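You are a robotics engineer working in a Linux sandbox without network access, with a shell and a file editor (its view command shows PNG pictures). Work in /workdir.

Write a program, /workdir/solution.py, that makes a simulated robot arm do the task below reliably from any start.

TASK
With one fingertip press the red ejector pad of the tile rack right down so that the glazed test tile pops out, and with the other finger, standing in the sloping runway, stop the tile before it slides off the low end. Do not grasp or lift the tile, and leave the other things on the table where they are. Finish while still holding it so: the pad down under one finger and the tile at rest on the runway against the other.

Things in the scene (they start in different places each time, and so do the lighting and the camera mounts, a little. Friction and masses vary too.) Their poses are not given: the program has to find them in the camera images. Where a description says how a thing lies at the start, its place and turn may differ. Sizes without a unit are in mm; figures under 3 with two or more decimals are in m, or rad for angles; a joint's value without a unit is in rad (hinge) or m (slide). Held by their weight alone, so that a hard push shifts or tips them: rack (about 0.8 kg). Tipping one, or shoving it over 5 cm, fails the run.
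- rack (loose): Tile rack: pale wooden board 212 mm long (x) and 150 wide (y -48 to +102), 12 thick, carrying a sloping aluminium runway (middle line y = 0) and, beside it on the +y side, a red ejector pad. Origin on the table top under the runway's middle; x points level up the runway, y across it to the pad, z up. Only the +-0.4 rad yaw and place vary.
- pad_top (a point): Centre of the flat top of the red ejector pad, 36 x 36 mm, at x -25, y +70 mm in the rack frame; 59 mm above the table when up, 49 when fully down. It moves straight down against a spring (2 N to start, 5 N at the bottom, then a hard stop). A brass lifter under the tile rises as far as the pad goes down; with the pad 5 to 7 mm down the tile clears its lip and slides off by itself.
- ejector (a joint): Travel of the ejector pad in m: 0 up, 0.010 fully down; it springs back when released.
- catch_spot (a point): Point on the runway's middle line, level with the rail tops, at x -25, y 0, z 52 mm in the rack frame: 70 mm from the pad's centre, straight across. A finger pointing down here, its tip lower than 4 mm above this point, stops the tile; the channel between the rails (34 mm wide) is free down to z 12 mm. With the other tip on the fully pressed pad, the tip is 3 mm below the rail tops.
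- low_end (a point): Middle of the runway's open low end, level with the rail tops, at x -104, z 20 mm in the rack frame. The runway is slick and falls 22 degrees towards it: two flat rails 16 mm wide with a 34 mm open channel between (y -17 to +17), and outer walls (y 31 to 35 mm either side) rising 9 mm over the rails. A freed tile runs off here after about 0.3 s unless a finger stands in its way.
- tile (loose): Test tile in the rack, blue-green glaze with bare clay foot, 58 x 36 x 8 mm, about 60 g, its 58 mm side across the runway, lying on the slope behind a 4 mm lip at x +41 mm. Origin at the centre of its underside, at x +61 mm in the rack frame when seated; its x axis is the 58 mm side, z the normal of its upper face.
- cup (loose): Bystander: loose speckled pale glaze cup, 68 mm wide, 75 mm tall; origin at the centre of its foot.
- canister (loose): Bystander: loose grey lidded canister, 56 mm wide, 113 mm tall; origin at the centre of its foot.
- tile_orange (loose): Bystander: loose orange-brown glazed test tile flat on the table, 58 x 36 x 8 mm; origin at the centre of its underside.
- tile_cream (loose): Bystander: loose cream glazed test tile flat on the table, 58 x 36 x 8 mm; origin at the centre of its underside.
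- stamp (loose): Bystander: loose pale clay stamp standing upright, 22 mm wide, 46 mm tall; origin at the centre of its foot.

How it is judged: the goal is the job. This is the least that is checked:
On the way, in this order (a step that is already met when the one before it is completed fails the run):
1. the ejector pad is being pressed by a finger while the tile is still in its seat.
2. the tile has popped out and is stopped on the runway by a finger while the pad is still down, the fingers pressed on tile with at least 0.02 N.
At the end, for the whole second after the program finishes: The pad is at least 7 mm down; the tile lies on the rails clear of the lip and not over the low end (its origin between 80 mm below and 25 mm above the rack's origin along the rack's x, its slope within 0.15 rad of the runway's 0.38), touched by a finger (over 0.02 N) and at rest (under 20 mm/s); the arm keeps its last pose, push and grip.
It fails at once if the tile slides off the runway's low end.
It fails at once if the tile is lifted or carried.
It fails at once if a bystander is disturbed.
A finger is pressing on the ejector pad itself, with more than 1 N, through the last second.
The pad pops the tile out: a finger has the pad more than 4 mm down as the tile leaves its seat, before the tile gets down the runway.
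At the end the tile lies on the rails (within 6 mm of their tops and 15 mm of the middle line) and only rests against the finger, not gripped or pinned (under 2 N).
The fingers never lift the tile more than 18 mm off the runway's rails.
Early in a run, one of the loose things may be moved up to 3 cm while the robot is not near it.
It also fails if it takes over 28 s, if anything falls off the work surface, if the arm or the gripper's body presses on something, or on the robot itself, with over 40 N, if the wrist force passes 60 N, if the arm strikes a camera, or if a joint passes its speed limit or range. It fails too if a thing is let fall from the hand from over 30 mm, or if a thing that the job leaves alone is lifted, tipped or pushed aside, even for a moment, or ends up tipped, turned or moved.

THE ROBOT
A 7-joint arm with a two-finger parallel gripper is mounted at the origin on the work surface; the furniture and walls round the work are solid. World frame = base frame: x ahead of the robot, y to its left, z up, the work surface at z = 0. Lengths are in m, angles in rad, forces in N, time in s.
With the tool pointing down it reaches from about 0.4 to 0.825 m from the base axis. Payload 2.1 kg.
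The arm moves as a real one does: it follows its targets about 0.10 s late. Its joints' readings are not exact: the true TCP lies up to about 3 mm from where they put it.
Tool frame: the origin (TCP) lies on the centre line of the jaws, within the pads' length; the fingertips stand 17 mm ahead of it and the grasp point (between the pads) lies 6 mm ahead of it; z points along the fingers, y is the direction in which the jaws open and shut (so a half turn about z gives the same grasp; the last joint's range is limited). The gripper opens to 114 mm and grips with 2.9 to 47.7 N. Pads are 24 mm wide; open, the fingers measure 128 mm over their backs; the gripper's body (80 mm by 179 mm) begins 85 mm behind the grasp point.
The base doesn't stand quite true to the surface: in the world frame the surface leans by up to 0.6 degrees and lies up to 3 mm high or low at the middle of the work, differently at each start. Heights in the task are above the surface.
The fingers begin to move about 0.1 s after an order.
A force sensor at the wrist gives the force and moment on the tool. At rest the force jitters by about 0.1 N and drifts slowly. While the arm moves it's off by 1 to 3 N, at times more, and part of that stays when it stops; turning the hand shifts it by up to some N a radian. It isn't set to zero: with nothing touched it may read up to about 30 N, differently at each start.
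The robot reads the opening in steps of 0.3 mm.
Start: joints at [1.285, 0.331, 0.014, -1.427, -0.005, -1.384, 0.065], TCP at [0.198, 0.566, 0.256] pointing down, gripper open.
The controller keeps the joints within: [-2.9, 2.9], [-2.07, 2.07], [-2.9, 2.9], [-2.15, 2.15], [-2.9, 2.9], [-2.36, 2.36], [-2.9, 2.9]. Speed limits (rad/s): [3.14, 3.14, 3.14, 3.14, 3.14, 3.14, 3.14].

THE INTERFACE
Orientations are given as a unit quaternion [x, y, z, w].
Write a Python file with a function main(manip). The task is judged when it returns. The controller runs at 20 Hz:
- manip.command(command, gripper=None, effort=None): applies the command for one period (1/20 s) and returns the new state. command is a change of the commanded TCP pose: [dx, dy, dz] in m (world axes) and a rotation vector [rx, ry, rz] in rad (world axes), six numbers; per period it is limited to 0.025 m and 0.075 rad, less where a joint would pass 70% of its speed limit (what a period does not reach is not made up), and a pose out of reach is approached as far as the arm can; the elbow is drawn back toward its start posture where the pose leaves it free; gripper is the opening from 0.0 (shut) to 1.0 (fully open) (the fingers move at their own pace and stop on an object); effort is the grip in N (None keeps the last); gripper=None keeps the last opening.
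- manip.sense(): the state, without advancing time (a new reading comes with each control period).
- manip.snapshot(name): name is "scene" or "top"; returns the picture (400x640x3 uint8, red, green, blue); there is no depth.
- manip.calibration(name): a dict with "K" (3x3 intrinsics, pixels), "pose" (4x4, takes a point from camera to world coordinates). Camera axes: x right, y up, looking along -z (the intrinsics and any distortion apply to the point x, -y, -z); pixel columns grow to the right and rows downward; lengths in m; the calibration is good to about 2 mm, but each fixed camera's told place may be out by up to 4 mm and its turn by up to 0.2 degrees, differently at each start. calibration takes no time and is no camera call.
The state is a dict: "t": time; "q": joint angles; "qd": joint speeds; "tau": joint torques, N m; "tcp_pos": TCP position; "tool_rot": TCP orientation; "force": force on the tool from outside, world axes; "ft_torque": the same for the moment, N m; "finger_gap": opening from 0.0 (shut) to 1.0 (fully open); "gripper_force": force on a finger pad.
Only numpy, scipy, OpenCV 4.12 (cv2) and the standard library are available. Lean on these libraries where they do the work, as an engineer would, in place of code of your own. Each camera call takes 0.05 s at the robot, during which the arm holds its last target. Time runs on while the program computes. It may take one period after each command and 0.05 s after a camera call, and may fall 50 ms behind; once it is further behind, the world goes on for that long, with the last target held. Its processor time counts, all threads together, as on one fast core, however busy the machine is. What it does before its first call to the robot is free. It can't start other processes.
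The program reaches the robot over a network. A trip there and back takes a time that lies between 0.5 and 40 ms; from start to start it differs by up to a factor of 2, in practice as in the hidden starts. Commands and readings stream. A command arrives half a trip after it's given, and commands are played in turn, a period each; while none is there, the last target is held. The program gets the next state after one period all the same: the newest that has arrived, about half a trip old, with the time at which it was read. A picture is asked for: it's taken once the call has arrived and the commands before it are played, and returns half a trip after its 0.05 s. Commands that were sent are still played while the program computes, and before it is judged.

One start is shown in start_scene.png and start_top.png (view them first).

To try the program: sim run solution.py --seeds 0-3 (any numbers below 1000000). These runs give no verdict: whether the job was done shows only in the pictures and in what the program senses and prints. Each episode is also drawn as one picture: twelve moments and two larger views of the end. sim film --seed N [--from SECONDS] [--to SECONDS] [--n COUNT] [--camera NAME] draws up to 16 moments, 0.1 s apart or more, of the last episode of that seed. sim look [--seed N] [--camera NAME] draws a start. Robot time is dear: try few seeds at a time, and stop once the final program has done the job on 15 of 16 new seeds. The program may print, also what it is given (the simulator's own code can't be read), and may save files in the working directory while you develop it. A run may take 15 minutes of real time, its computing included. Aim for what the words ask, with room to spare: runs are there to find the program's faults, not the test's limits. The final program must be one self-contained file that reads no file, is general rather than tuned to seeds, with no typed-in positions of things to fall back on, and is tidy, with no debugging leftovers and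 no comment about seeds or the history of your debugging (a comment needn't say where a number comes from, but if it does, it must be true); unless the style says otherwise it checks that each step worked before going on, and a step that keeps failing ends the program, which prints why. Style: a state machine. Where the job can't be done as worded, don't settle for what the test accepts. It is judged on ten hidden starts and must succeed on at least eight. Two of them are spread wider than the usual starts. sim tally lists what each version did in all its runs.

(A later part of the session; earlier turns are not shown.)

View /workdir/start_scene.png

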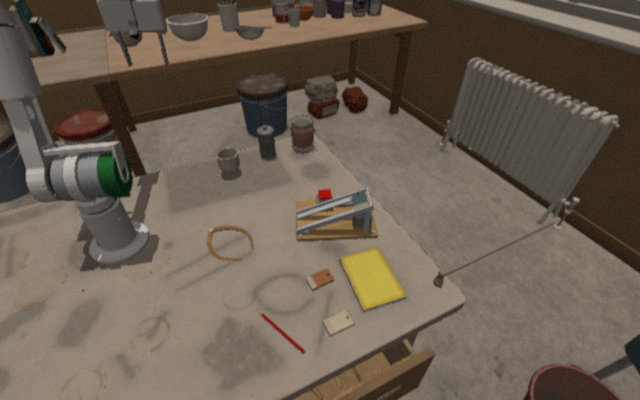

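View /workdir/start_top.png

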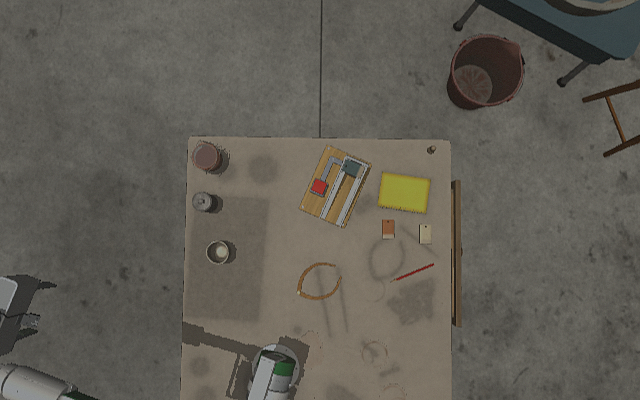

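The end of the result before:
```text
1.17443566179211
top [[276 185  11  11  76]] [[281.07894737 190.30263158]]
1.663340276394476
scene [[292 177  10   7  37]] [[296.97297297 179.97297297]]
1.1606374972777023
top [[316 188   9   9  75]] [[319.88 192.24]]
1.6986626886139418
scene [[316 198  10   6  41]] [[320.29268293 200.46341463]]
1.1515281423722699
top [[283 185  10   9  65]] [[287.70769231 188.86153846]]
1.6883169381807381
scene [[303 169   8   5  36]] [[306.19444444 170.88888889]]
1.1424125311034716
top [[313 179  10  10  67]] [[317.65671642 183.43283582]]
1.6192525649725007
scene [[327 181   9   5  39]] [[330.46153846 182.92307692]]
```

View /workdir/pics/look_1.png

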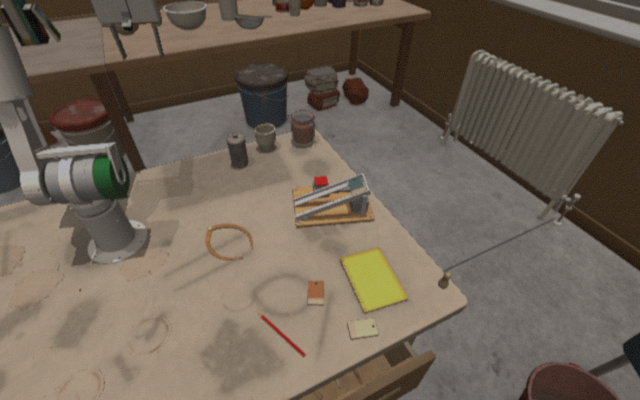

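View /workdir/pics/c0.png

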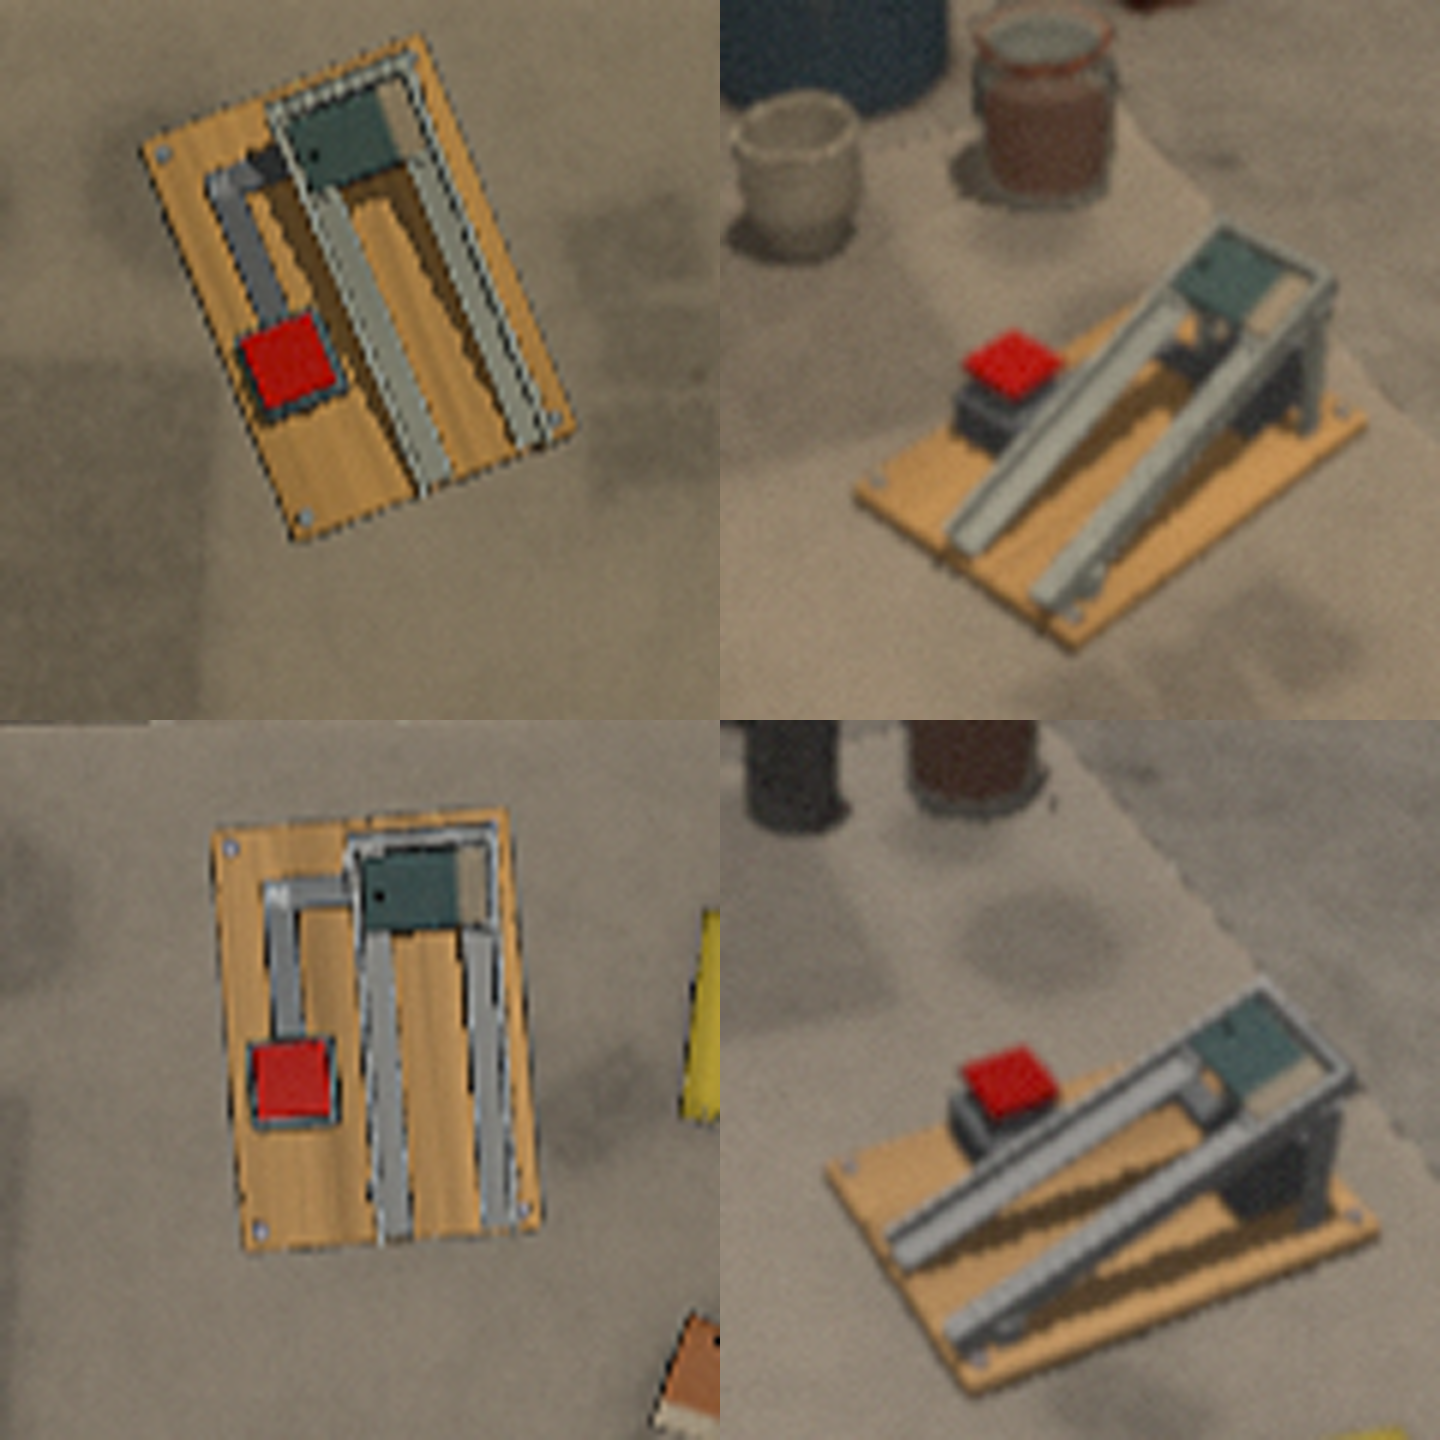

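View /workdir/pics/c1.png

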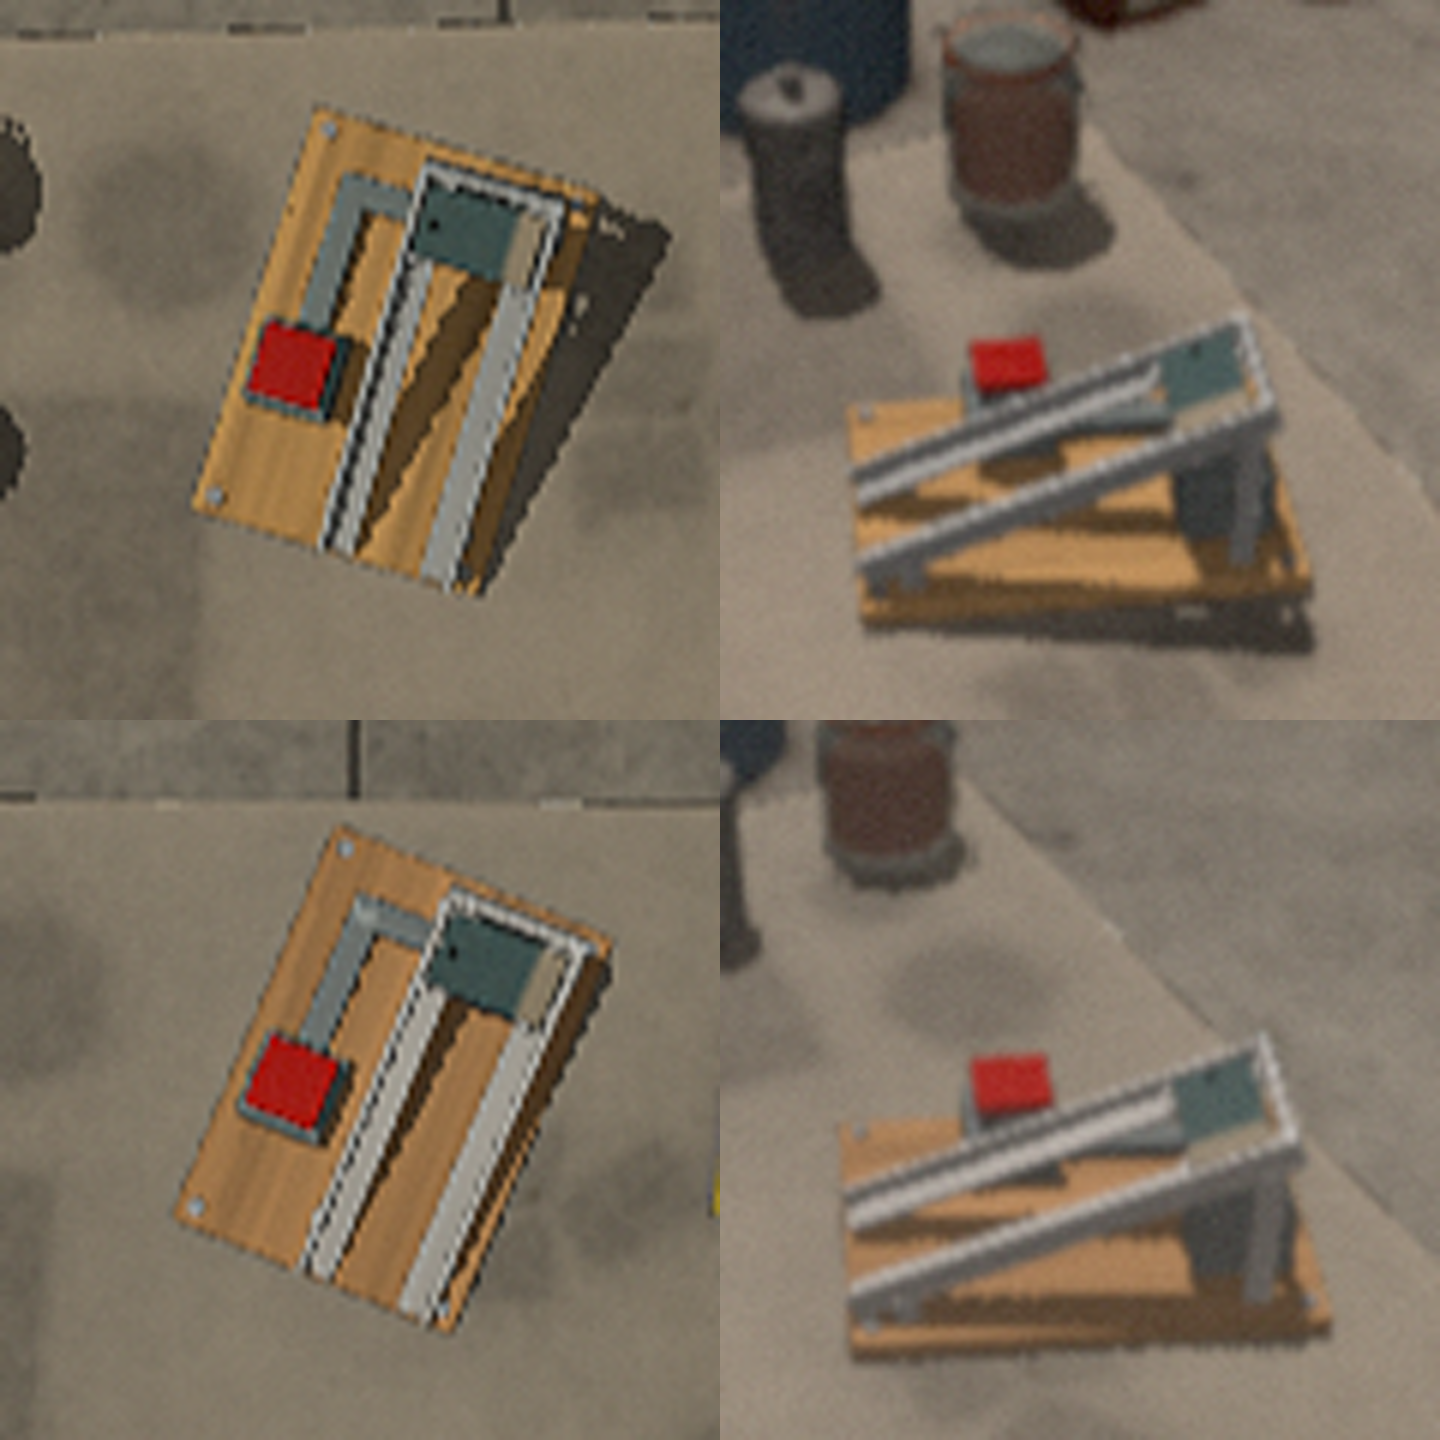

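```bash
cd /workdir; cat > vis.py <<'E'
import itertools
import cv2
import numpy as np
from scipy import ndimage, optimize
from scipy.spatial.transform import Rotation

# Rack geometry in the rack frame (m).
PAD_TOP = np.array([-0.025, 0.070, 0.059])
PAD_HALF = 0.018
PAD_TRAVEL = 0.010
CATCH_SPOT = np.array([-0.025, 0.0, 0.052])
SLOPE = np.radians(22.0)
SEAT_X = 0.061


def box(xs, ys, zs):
    return np.array(list(itertools.product(xs, ys, zs)))


BOARD_BOX = box((-0.106, 0.106), (-0.048, 0.102), (0.0, 0.012))
PAD_BOX = PAD_TOP + box((-PAD_HALF, PAD_HALF), (-PAD_HALF, PAD_HALF), (-0.004, 0.0))


def to_world(rack, points):
    """Rack-frame points in the world; rack is (x, y, yaw) of the pad's centre."""
    c, s = np.cos(rack[2]), np.sin(rack[2])
    turn = np.array([[c, -s, 0.0], [s, c, 0.0], [0.0, 0.0, 1.0]])
    return (points - [PAD_TOP[0], PAD_TOP[1], 0.0]) @ turn.T + [rack[0], rack[1], 0.0]


class View:
    """One picture with its camera's geometry and the colour maps the rack is found in."""

    def __init__(self, image, calibration):
        self.K = np.asarray(calibration["K"])
        pose = np.asarray(calibration["pose"])
        self.axes, self.centre = pose[:3, :3] * [1.0, -1.0, -1.0], pose[:3, 3]
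        rgb = cv2.GaussianBlur(image.astype(np.float32), (0, 0), 0.7)
        r, g, b = cv2.split(rgb)
        total = r + g + b + 20.0
        self.red = (r - g) / total
        self.wood = (r - b) / total - 2.0 * np.maximum(self.red - 0.2, 0.0)
        self.green = (g - r) / total

    def project(self, points):
        p = (points - self.centre) @ self.axes @ self.K.T
        return p[..., :2] / p[..., 2:]

    def on_plane(self, pixels, z):
        rays = np.column_stack([pixels, np.ones(len(pixels))]) @ np.linalg.inv(self.K).T @ self.axes.T
        return self.centre + rays * ((z - self.centre[2]) / rays[:, 2:])


def sample(colour_map, pixels):
    return ndimage.map_coordinates(colour_map, [pixels[:, 1], pixels[:, 0]], order=1, mode="nearest")


def outline_steps(view, colour_map, corners, count, reach):
    """Colour just inside less colour just outside, at even steps round a box's silhouette."""
    pixels = view.project(corners)
    hull = pixels[cv2.convexHull(pixels.astype(np.float32), returnPoints=False)[:, 0]]
    sides = np.roll(hull, -1, axis=0) - hull
    lengths = np.linalg.norm(sides, axis=1)
    along = (np.arange(count) + 0.5) / count * lengths.sum()
    ends = np.cumsum(lengths)
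    side = np.searchsorted(ends, along)
    tangent = sides[side] / lengths[side, None]
    points = hull[side] + tangent * (along - (ends - lengths)[side])[:, None]
    inward = reach * tangent[:, ::-1] * [-1.0, 1.0]
    return sample(colour_map, points + inward) - sample(colour_map, points - inward)


def match(view, rack, reach=1.2):
    """How well the board's and the pad's outlines lie on their colour edges, each up to 1."""
    board = outline_steps(view, view.wood, to_world(rack, BOARD_BOX), 200, reach)
    pad = outline_steps(view, view.red, to_world(rack, PAD_BOX), 40, reach)
    return np.tanh(np.maximum(board, 0.0) / 0.15).mean(), np.tanh(np.maximum(pad, 0.0) / 0.5).mean()


def refine(view, rack):
    """The best-matching rack pose near a guess, and its match."""
    scale = np.array([0.003, 0.003, 0.03])

    def cost(step):
        board, pad = match(view, rack + step * scale)
        return -(board + 0.5 * pad)

    simplex = np.vstack([np.zeros(3), np.eye(3)])
    best = optimize.minimize(cost, np.zeros(3), method="Nelder-Mead",
                             options={"initial_simplex": simplex, "xatol": 0.03, "fatol": 1e-3, "maxfev": 120})
    rack = rack + best.x * scale
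    return rack, match(view, rack)


def pad_candidates(view):
    """Centres of the red blobs within the arm's reach that have about the pad's size."""
    count, labels, stats, _ = cv2.connectedComponentsWithStats((view.red > 0.33).astype(np.uint8))
    for label in np.flatnonzero((stats[:, cv2.CC_STAT_AREA] > 25) & (stats[:, cv2.CC_STAT_AREA] < 600)):
        points = view.on_plane(cv2.findNonZero((labels == label).astype(np.uint8))[:, 0], PAD_TOP[2])
        centre, size, _ = cv2.minAreaRect((points[:, :2] * 1000.0).astype(np.float32))
        centre = np.array(centre) / 1000.0
        if 22.0 < min(size) and max(size) < 60.0 and 0.25 < np.linalg.norm(centre) < 0.95:
            yield centre


def find_rack(view):
    """The rack's pose in one picture, or None."""
    fits = []
    for centre in pad_candidates(view):
        guesses = [np.array([*centre, yaw]) for yaw in np.arange(-1.0, 1.01, 0.04)]
        fits.append(refine(view, max(guesses, key=lambda rack: match(view, rack, reach=2.5)[0])))
    return max(fits, key=lambda fit: sum(fit[1]), default=None)
E
cat > tv.py <<'E'
from vis import *
import pickle,glob,time,sys
rows=[]
for f in sorted(glob.glob('data/p_*.pkl')):
    d=pickle.load(open(f,'rb'));r=[]
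    for n in('top','scene'):
        for k in range(2):
            t=time.time();v=View(d[n][k],d['c'+n]);rk,m=find_rack(v);print(n,np.round(rk,4),np.round(m,2),len(list(pad_candidates(v))),round(time.time()-t,3))
        c=v.project(to_world(rk,np.array([[0,.03,.03]])))[0].astype(int);h=55;o=c-h
        im=cv2.resize(d[n][0][o[1]:o[1]+2*h,o[0]:o[0]+2*h],None,fx=4,fy=4,interpolation=cv2.INTER_CUBIC)
        for B in(BOARD_BOX,PAD_BOX,np.array([[-.104,y,.02] for y in(-.017,.017)]+[[.041,y,.0787] for y in(-.017,.017)])):
            p=((v.project(to_world(rk,B))-o+.5)*4-.5)
            cv2.polylines(im,[cv2.convexHull((p*16).astype(np.int32))],True,(0,255,255),1,cv2.LINE_AA,4)
        r.append(im)
    rows.append(np.vstack(r))
cv2.imwrite('pics/c0.png',np.hstack(rows)[...,::-1])
E
python3 tv.py
```

View /workdir/pics/c0.png

```text
top [ 0.4925 -0.0037  0.3605] [0.7 0.8] 1 0.044
top [ 0.4925 -0.0037  0.3602] [0.7 0.8] 1 0.044
scene [ 0.4975 -0.0089  0.3695] [0.43 0.57] 1 0.04
scene [ 0.4974 -0.0088  0.3694] [0.43 0.57] 1 0.03
top [ 0.4963 -0.1063  0.0674] [0.68 0.67] 1 0.027
top [ 0.4963 -0.1063  0.0681] [0.68 0.67] 1 0.025
scene [ 0.4944 -0.105   0.092 ] [0.37 0.54] 1 0.028
scene [ 0.4945 -0.105   0.091 ] [0.36 0.54] 1 0.027
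top [ 0.5122 -0.0143 -0.3276] [0.7  0.72] 1 0.026
top [ 0.5122 -0.0144 -0.3277] [0.7  0.72] 1 0.028
scene [ 0.5069 -0.0119 -0.3353] [0.41 0.55] 1 0.029
scene [ 0.5067 -0.0118 -0.3314] [0.4  0.55] 1 0.028
top [ 0.5409 -0.0882 -0.387 ] [0.67 0.75] 1 0.03
top [ 0.5409 -0.0881 -0.3868] [0.67 0.74] 1 0.029
scene [ 0.5405 -0.0817 -0.395 ] [0.33 0.48] 1 0.029
scene [ 0.5405 -0.0816 -0.3958] [0.33 0.48] 1 0.029
```

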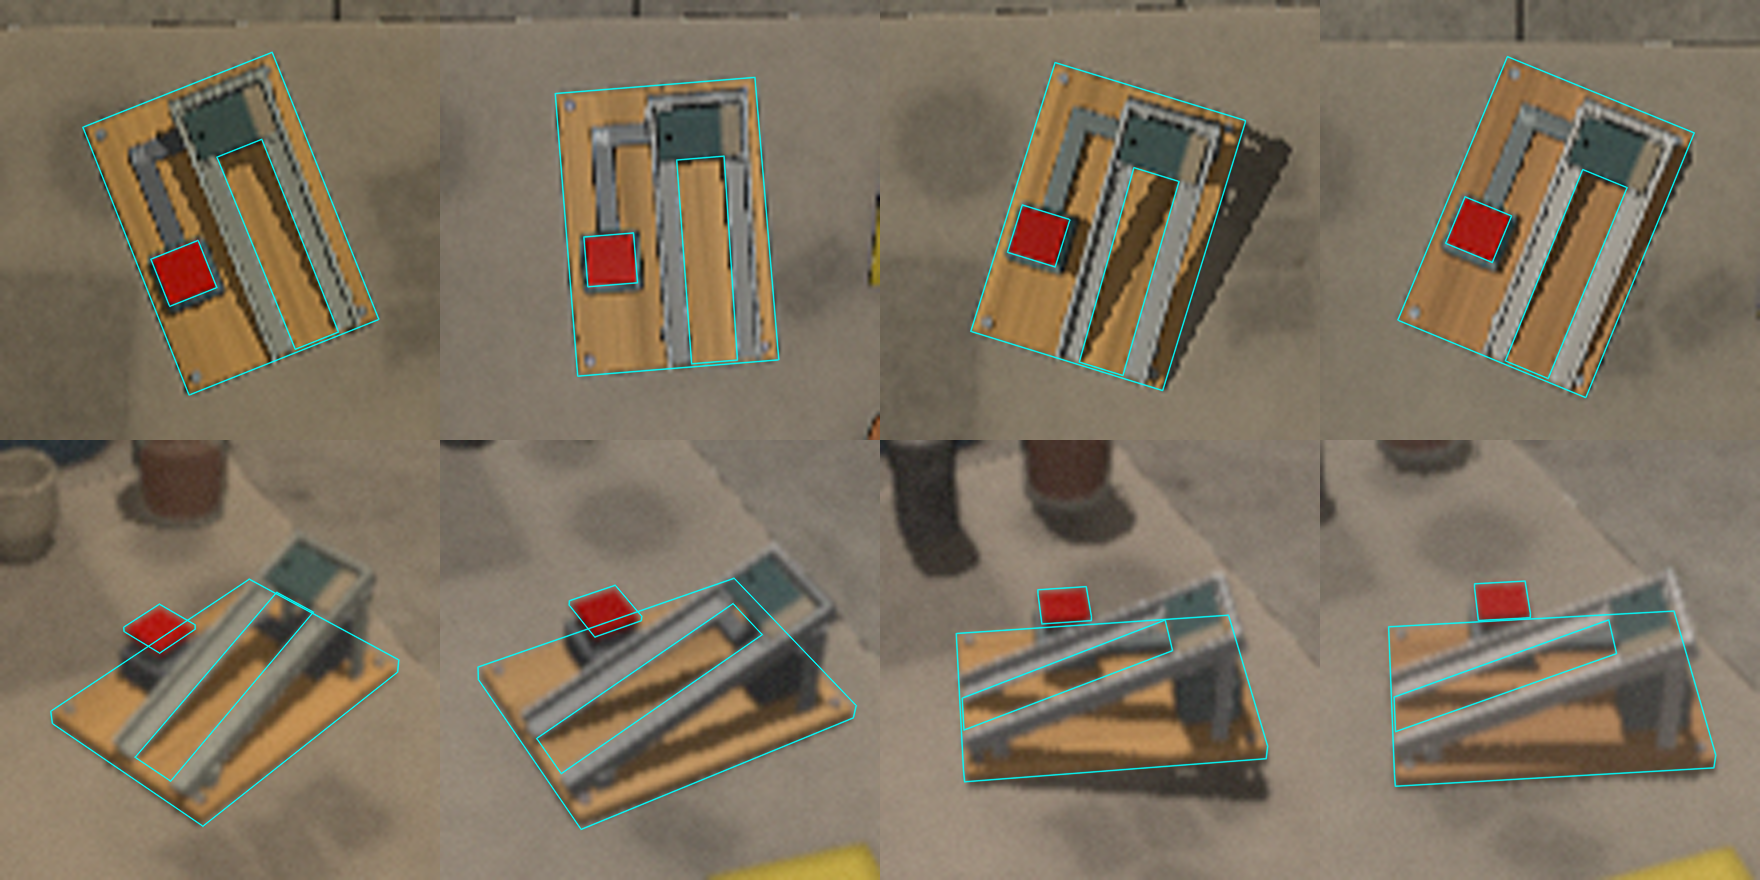

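```bash
cd /workdir; cp vis.py t1.py; cat >> t1.py <<'E'

import pickle
def main(manip):
    log=[];ims={}
    st={'s':manip.sense()}
    st['p']=st['s']['tcp_pos'].copy(); st['R']=Rotation.from_quat(st['s']['tool_rot'])
    def step(p,R,g=None,tag=''):
        s=manip.command([*(p-st['p']),*(R*st['R'].inv()).as_rotvec()],gripper=g); st.update(s=s,p=p.copy(),R=R); log.append((tag,p.copy(),s)); return s
    def snap(k):
        ims[k]={n:(manip.snapshot(n),manip.calibration(n)) for n in('top','scene')}
        return {n:View(*ims[k][n]) for n in ims[k]}
    def move(p,R,T,g=None,tag=''):
        p0,R0=st['p'],st['R'];rv=(R*R0.inv()).as_rotvec();n=int(T*20)
        pol=lambda p:np.array([np.hypot(p[0],p[1]),np.arctan2(p[1],p[0]),p[2]])
        for i in range(1,n+1):
            u=i/n;u=u**3*(10-15*u+6*u*u);r,a,z=pol(p0)*(1-u)+pol(p)*u
            step(np.array([r*np.cos(a),r*np.sin(a),z]),Rotation.from_rotvec(rv*u)*R0,g,tag)
    def wait(n,tag):
        for i in range(n):step(st['p'],st['R'],None,tag)
    v=snap('start');a,_=find_rack(v['top']);b,_=refine(v['scene'],a);print(a,b)
    rk=.55*a+.45*b;rk[2]=a[2]
    R=Rotation.from_euler('z',rk[2])*Rotation.from_euler('x',np.pi)
    P=lambda z:to_world(rk,np.array([-.025,.035,z+.017]))
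    move(P(.22),R,3,.063/.114,'go');move(P(.14),R,1,None,'hover');wait(10,'hw')
    v=snap('hover');c,m=find_rack(v['scene']);print(c,m)
    if np.linalg.norm((c-b)[:2])>.004: print('moved');return
    move(P(.072),R,1.2,None,'near');wait(14,'nw');snap('near')
    f0=np.mean([l[2]['force'] for l in log[-6:]],0)
    while st['p'][2]>.05:
        s=step(st['p']-[0,0,.0003],R,None,'press')
        if s['force'][2]-f0[2]>8:break
    wait(30,'hold');snap('end')
    pickle.dump((log,ims,rk,a,b),open('data/t1_%.4f.pkl'%rk[0],'wb'))
E
sim run t1.py --seeds 0-1; ls data pics
cat > pl.py <<'E'
import pickle,glob,numpy as np
from scipy.spatial.transform import Rotation
np.set_printoptions(precision=2,suppress=True,linewidth=200)
for f in sorted(glob.glob('data/t1_*')):
    log,ims,rk,a,b=pickle.load(open(f,'rb'));print(f,rk)
    nw=[l for l in log if l[0]=='nw'][-6:];f0=np.mean([l[2]['force'] for l in nw],0);m0=np.mean([l[2]['ft_torque'] for l in nw],0)
    R=Rotation.from_euler('z',rk[2]);Rd=R*Rotation.from_euler('x',np.pi)
    for i,(t,p,s) in enumerate(log):
        if i%(10 if t=='go' else 3)==0 :print(t,'%.2f'%s['t'],'tip %.1f'%(s['tcp_pos'][2]*1e3-17),(s['tcp_pos']-p)*1e3,R.inv().apply(s['force']-f0),R.inv().apply(s['ft_torque']-m0),'%.1f %.1f'%(s['finger_gap']*114,s['gripper_force']),(Rotation.from_quat(s['tool_rot'])*Rd.inv()).as_rotvec()*100)
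    print(s['q'])
E
python3 pl.py
```

```text
seed 0: stopped at 4.72 s: the program stopped with an error, or used up its computing time (4.72 s)
  peaks (forces smoothed over 0.04 s; joint_speed as a share of its limit): {'wrist_N': 0.66, 'joint_speed': 0.21}
  printed:
    Traceback (most recent call last):
      File "/workdir/t1.py", line 137, in main
        v=snap('hover');c,m=find_rack(v['scene']);print(c,m)
                        ^^^
    TypeError: cannot unpack non-iterable NoneType object
    [ 0.54089835 -0.08817942 -0.38699551] [ 0.54045607 -0.08160753 -0.39456848]
seed 1: ran (14.13 s, 0.06 s of it while the program computed)
  peaks (forces smoothed over 0.04 s; joint_speed as a share of its limit): {'wrist_N': 14.31, 'joint_speed': 0.53}
  printed:
    [ 0.49249172 -0.00371619  0.36097365] [ 0.49733221 -0.00883237  0.37056283]
    [ 0.49746531 -0.00900223  0.37056553] (np.float32(0.4237443), np.float32(0.51519275))
seed 0 drawn, picture: /workdir/pics/film_6_0.png
seed 1 drawn, picture: /workdir/pics/film_6_1.png
2 run
data:
p_71409926.pkl
p_73218025.pkl
p_74545092.pkl
p_74590656.pkl
t1_0.4947.pkl

pics:
c0.png
c1.png
film_6_0.png
film_6_1.png
look_1.png
data/t1_0.4947.pkl [ 0.49 -0.01  0.36]
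go 0.22 tip 235.7 [-0.29  0.12  0.  ] [ 4.87 -1.07 -0.2 ] [-0.05 -0.02  0.05] 114.0 0.0 [ 0.33  0.5  87.58]
go 0.72 tip 238.8 [-8.84  5.84  3.78] [ 4.82 -1.02 -1.72] [-0.04  0.01  0.05] 64.3 0.0 [ 0.19 -0.12 84.94]
go 1.22 tip 235.9 [-20.86  19.9    3.87] [ 3.8  -0.29 -0.68] [-0.01 -0.03  0.04] 62.9 0.0 [-0.03 -0.15 70.64]
go 1.72 tip 231.6 [-13.26  33.39   4.21] [ 1.07 -1.22 -0.94] [-0.02 -0.03  0.02] 62.9 0.0 [-0.24 -0.3  45.99]
go 2.22 tip 227.2 [ 2.51 24.99  4.23] [ 3.27 -1.1  -2.07] [-0.04 -0.01  0.01] 62.9 0.0 [-0.44 -0.4  19.82]
go 2.72 tip 224.2 [5.5  6.01 3.82] [ 0.17 -1.83  0.61] [-0.03  0.01  0.  ] 62.9 0.0 [-0.44 -0.43  3.39]
hover 3.22 tip 222.9 [ 3.27 -2.39  2.94] [ 0.53 -0.01 -0.09] [-0.01  0.   -0.  ] 62.9 0.0 [-0.46 -0.26 -0.12]
hover 3.37 tip 221.6 [ 3.53 -2.22  6.25] [-0.29  0.08 -0.07] [0.01 0.   0.  ] 62.9 0.0 [-0.46 -0.34 -0.11]
hover 3.52 tip 214.2 [ 3.58 -2.27 12.97] [-1.28  0.39  0.39] [0.01 0.   0.  ] 62.9 0.0 [-0.41 -0.59 -0.14]
hover 3.67 tip 196.9 [ 3.   -2.59 16.91] [-0.52  0.38 -0.89] [ 0.    0.   -0.01] 62.9 0.0 [-0.46 -0.45 -0.22]
hover 3.82 tip 174.7 [ 2.78 -2.67 15.85] [ 1.14 -0.5  -0.64] [0. 0. 0.] 62.9 0.0 [-0.51 -0.3  -0.24]
hover 3.97 tip 155.6 [ 2.82 -2.6  10.97] [-0.34  0.33 -2.53] [0. 0. 0.] 62.9 0.0 [-0.49 -0.26 -0.23]
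hover 4.12 tip 145.1 [ 3.05 -2.46  5.04] [ 0.64 -0.56  0.01] [-0.   -0.01  0.  ] 62.9 0.0 [-0.45 -0.25 -0.22]
hw 4.27 tip 142.8 [ 3.43 -2.47  2.78] [ 0.34 -0.51 -0.01] [-0.   -0.01  0.  ] 62.9 0.0 [-0.45 -0.28 -0.21]
hw 4.42 tip 141.7 [ 3.41 -2.54  1.73] [ 0.11 -0.34  0.07] [0. 0. 0.] 62.9 0.0 [-0.5  -0.1  -0.22]
hw 4.57 tip 141.6 [ 3.33 -2.56  1.58] [ 0.2  -0.26 -0.21] [ 0. -0.  0.] 62.9 0.0 [-0.52 -0.07 -0.22]
near 4.82 tip 142.5 [ 3.45 -2.6   2.54] [ 0.22  0.01 -0.15] [-0.    0.01  0.  ] 62.9 0.0 [-0.49 -0.26 -0.23]
near 4.97 tip 142.1 [ 3.55 -2.58  4.52] [-0.23 -0.72  0.12] [-0.    0.01 -0.01] 62.9 0.0 [-0.48 -0.33 -0.23]
near 5.12 tip 138.8 [ 3.68 -2.53  9.19] [ 0.19 -0.25  0.5 ] [-0.   -0.01  0.01] 62.9 0.0 [-0.44 -0.59 -0.22]
near 5.27 tip 128.8 [ 3.57 -2.6  12.4 ] [ 0.59 -0.19 -0.87] [ 0.   -0.    0.01] 62.9 0.0 [-0.46 -0.59 -0.23]
near 5.42 tip 113.5 [ 3.46 -2.73 12.74] [-0.04 -0.66 -1.15] [-0.    0.01 -0.  ] 62.9 0.0 [-0.52 -0.43 -0.25]
near 5.57 tip 97.4 [ 3.34 -2.64 11.11] [ 2.38 -0.42  0.76] [-0. -0. -0.] 62.9 0.0 [-0.5  -0.31 -0.24]
near 5.72 tip 84.4 [ 3.28 -2.61  8.03] [-0.5  -0.01 -1.22] [-0.    0.   -0.01] 62.9 0.0 [-0.5  -0.26 -0.24]
near 5.87 tip 77.0 [ 3.31 -2.53  4.65] [ 0.36 -0.38 -0.15] [-0.01  0.    0.  ] 62.9 0.0 [-0.47 -0.27 -0.22]
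nw 6.02 tip 74.9 [ 3.46 -2.39  2.92] [-0.04  0.19 -0.06] [-0.    0.01  0.  ] 62.9 0.0 [-0.42 -0.31 -0.22]
nw 6.17 tip 74.4 [ 3.43 -2.5   2.38] [-0.1  -0.26 -0.06] [0.   0.01 0.  ] 62.9 0.0 [-0.46 -0.24 -0.22]
nw 6.32 tip 73.9 [ 3.28 -2.55  1.87] [-0.31  0.04 -0.32] [0. 0. 0.] 62.9 0.0 [-0.49 -0.14 -0.22]
nw 6.47 tip 73.5 [ 3.14 -2.57  1.52] [-0.08  0.13 -0.19] [0.   0.01 0.  ] 62.9 0.0 [-0.5  -0.06 -0.23]
nw 6.62 tip 74.0 [ 3.27 -2.58  2.05] [ 0.13  0.01 -0.19] [-0. -0. -0.] 62.9 0.0 [-0.49 -0.16 -0.23]
press 6.88 tip 74.6 [ 3.48 -2.58  3.16] [ 0.42 -0.03  0.06] [-0.01  0.   -0.  ] 62.9 0.0 [-0.48 -0.31 -0.23]
press 7.03 tip 73.9 [ 3.47 -2.56  3.39] [ 0.28 -0.16  0.17] [-0. -0.  0.] 62.9 0.0 [-0.48 -0.33 -0.23]
press 7.17 tip 73.2 [ 3.52 -2.56  3.6 ] [ 0.13 -0.06 -0.12] [-0.    0.01 -0.01] 62.9 0.0 [-0.47 -0.37 -0.23]
press 7.33 tip 72.5 [ 3.58 -2.56  3.84] [-0.09 -0.46  0.15] [-0.   -0.   -0.01] 62.9 0.0 [-0.47 -0.42 -0.23]
press 7.47 tip 71.9 [ 3.65 -2.56  4.1 ] [-0.03 -0.24  0.42] [-0. -0. -0.] 62.9 0.0 [-0.47 -0.47 -0.23]
press 7.62 tip 71.3 [ 3.72 -2.55  4.38] [-0.03 -0.04 -0.07] [-0. -0. -0.] 62.9 0.0 [-0.46 -0.52 -0.23]
press 7.78 tip 70.2 [ 3.68 -2.55  4.2 ] [ 0.22 -0.46  0.56] [-0. -0. -0.] 62.9 0.0 [-0.46 -0.49 -0.23]
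press 7.92 tip 68.8 [ 3.55 -2.56  3.74] [-0.1  -0.57  0.28] [ 0. -0. -0.] 62.9 0.0 [-0.47 -0.4  -0.23]
press 8.07 tip 67.7 [ 3.49 -2.57  3.48] [ 0.04 -0.03  0.39] [-0.   -0.01 -0.01] 62.9 0.0 [-0.48 -0.35 -0.23]
press 8.22 tip 66.7 [ 3.47 -2.57  3.37] [ 0.13 -0.15  0.17] [ 0.   -0.01  0.  ] 62.9 0.0 [-0.48 -0.32 -0.23]
press 8.38 tip 65.7 [ 3.46 -2.57  3.34] [-0.01 -0.32  0.61] [-0.01 -0.01 -0.  ] 62.9 0.0 [-0.48 -0.32 -0.23]
press 8.53 tip 64.8 [ 3.46 -2.57  3.33] [ 0.   -0.12 -0.06] [-0. -0. -0.] 62.9 0.0 [-0.48 -0.32 -0.23]
press 8.68 tip 63.9 [ 3.46 -2.57  3.33] [-0.09 -0.21 -0.09] [ 0. -0. -0.] 62.9 0.0 [-0.48 -0.32 -0.23]
press 8.82 tip 63.0 [ 3.46 -2.57  3.33] [ 0.02 -0.42  0.13] [ 0.  0. -0.] 62.9 0.0 [-0.48 -0.32 -0.23]
press 8.97 tip 62.1 [ 3.46 -2.57  3.33] [-0.28 -0.12 -0.13] [-0.01  0.01 -0.  ] 62.9 0.0 [-0.48 -0.32 -0.23]
press 9.12 tip 61.2 [ 3.46 -2.57  3.34] [-0.08 -0.13  0.17] [-0.01  0.   -0.01] 62.9 0.0 [-0.48 -0.32 -0.23]
press 9.28 tip 60.3 [ 3.46 -2.57  3.34] [ 0.16 -0.04  0.04] [-0. -0.  0.] 62.9 0.0 [-0.48 -0.32 -0.23]
press 9.43 tip 59.6 [ 3.45 -2.58  3.51] [0.11 0.04 1.19] [ 0.05  0.   -0.01] 62.9 0.6 [-0.48 -0.3  -0.24]
press 9.57 tip 59.0 [ 3.47 -2.57  3.8 ] [0.18 0.31 2.79] [0.11 0.06 0.01] 62.9 1.1 [-0.47 -0.3  -0.21]
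press 9.72 tip 58.1 [ 3.47 -2.57  3.78] [-0.05 -0.19  3.42] [0.17 0.12 0.02] 62.9 1.6 [-0.48 -0.31 -0.2 ]
press 9.88 tip 57.0 [ 3.46 -2.57  3.63] [-0.46  0.11  3.91] [0.19 0.13 0.01] 62.9 1.8 [-0.48 -0.31 -0.21]
press 10.03 tip 56.0 [ 3.45 -2.58  3.53] [-0.55  0.01  3.76] [0.2  0.15 0.02] 62.9 1.9 [-0.48 -0.31 -0.22]
press 10.18 tip 55.1 [ 3.45 -2.57  3.48] [-0.31  0.14  4.53] [0.22 0.16 0.02] 62.9 2.1 [-0.48 -0.31 -0.22]
press 10.32 tip 54.1 [ 3.44 -2.57  3.45] [-0.34 -0.33  4.64] [0.23 0.18 0.02] 62.9 2.2 [-0.48 -0.31 -0.22]
press 10.47 tip 53.1 [ 3.43 -2.58  3.32] [-0.11 -0.12  4.06] [0.2  0.16 0.02] 62.9 2.0 [-0.48 -0.31 -0.23]
press 10.62 tip 52.4 [ 3.33 -2.62  3.46] [-0.47 -0.03  4.19] [ 0.25  0.26 -0.  ] 62.9 2.4 [-0.51 -0.28 -0.41]
press 10.78 tip 51.4 [ 3.34 -2.62  3.44] [-1.07  0.44  4.93] [ 0.26  0.28 -0.01] 62.9 2.5 [-0.49 -0.29 -0.38]
press 10.93 tip 50.6 [ 3.33 -2.62  3.47] [-0.76  0.11  5.35] [ 0.25  0.3  -0.01] 62.9 2.7 [-0.48 -0.29 -0.38]
press 11.07 tip 49.7 [ 3.33 -2.62  3.53] [-1.11  0.4   5.86] [ 0.27  0.3  -0.  ] 62.9 2.8 [-0.47 -0.29 -0.36]
press 11.22 tip 49.4 [ 3.36 -2.62  4.07] [-1.71  0.66  8.71] [0.47 0.45 0.  ] 62.9 4.4 [-0.46 -0.27 -0.29]
hold 11.38 tip 49.3 [ 3.38 -2.62  4.03] [-1.92  0.86 10.18] [ 0.56  0.56 -0.01] 62.9 5.1 [-0.44 -0.26 -0.24]
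hold 11.53 tip 49.3 [ 3.41 -2.61  4.02] [-2.35  0.97 10.41] [ 0.57  0.59 -0.  ] 62.9 5.3 [-0.45 -0.25 -0.17]
hold 11.68 tip 49.3 [ 3.42 -2.6   4.  ] [-2.24  0.72 11.22] [ 0.6   0.58 -0.01] 62.9 5.6 [-0.45 -0.24 -0.11]
hold 11.82 tip 49.3 [ 3.43 -2.6   3.99] [-2.41  0.87 11.55] [ 0.63  0.61 -0.01] 62.9 5.9 [-0.45 -0.23 -0.11]
hold 11.97 tip 49.3 [ 3.43 -2.6   3.98] [-2.67  0.97 11.98] [ 0.65  0.63 -0.01] 62.9 6.1 [-0.45 -0.22 -0.1 ]
hold 12.12 tip 49.3 [ 3.47 -2.59  3.96] [-2.44  0.72 12.26] [0.67 0.64 0.  ] 62.9 6.2 [-0.46 -0.21 -0.01]
hold 12.28 tip 49.3 [ 3.47 -2.59  3.96] [-2.7   0.92 12.62] [0.7  0.66 0.  ] 62.9 6.4 [-0.45 -0.2  -0.01]
hold 12.43 tip 49.2 [ 3.48 -2.58  3.95] [-2.88  1.02 13.1 ] [0.72 0.69 0.01] 62.9 6.5 [-0.46 -0.19 -0.01]
hold 12.57 tip 49.2 [ 3.48 -2.58  3.94] [-2.96  1.14 13.53] [0.73 0.72 0.01] 62.9 6.7 [-0.46 -0.18 -0.  ]
hold 12.72 tip 49.2 [ 3.49 -2.59  3.93] [-3.12  1.19 13.66] [0.76 0.74 0.01] 62.9 6.8 [-0.46 -0.17  0.  ]
[ 0.06  0.34 -0.07 -1.89  0.03 -0.92 -0.39]
```

View /workdir/pics/film_6_1.png

View /workdir/pics/film_6_0.png

```bash
cd /workdir; cat > c2.py <<'E'
from vis import *
import pickle,glob
log,ims,rk,a,b=pickle.load(open(glob.glob('data/t1_*')[0],'rb'))
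rows=[]
for n in('scene','top'):
  r=[]
  for k in('hover','near','end'):
    v=View(*ims[k][n]);c=v.project(to_world(rk,np.array([[0,.03,.06]])))[0].astype(int);h=50;o=c-h
    r.append(cv2.resize(ims[k][n][0][o[1]:o[1]+2*h,o[0]:o[0]+2*h],None,fx=6,fy=6,interpolation=cv2.INTER_CUBIC))
  rows.append(np.hstack(r))
cv2.imwrite('pics/c0.png',np.vstack(rows)[...,::-1])
E
python3 c2.py
```

View /workdir/pics/c0.png

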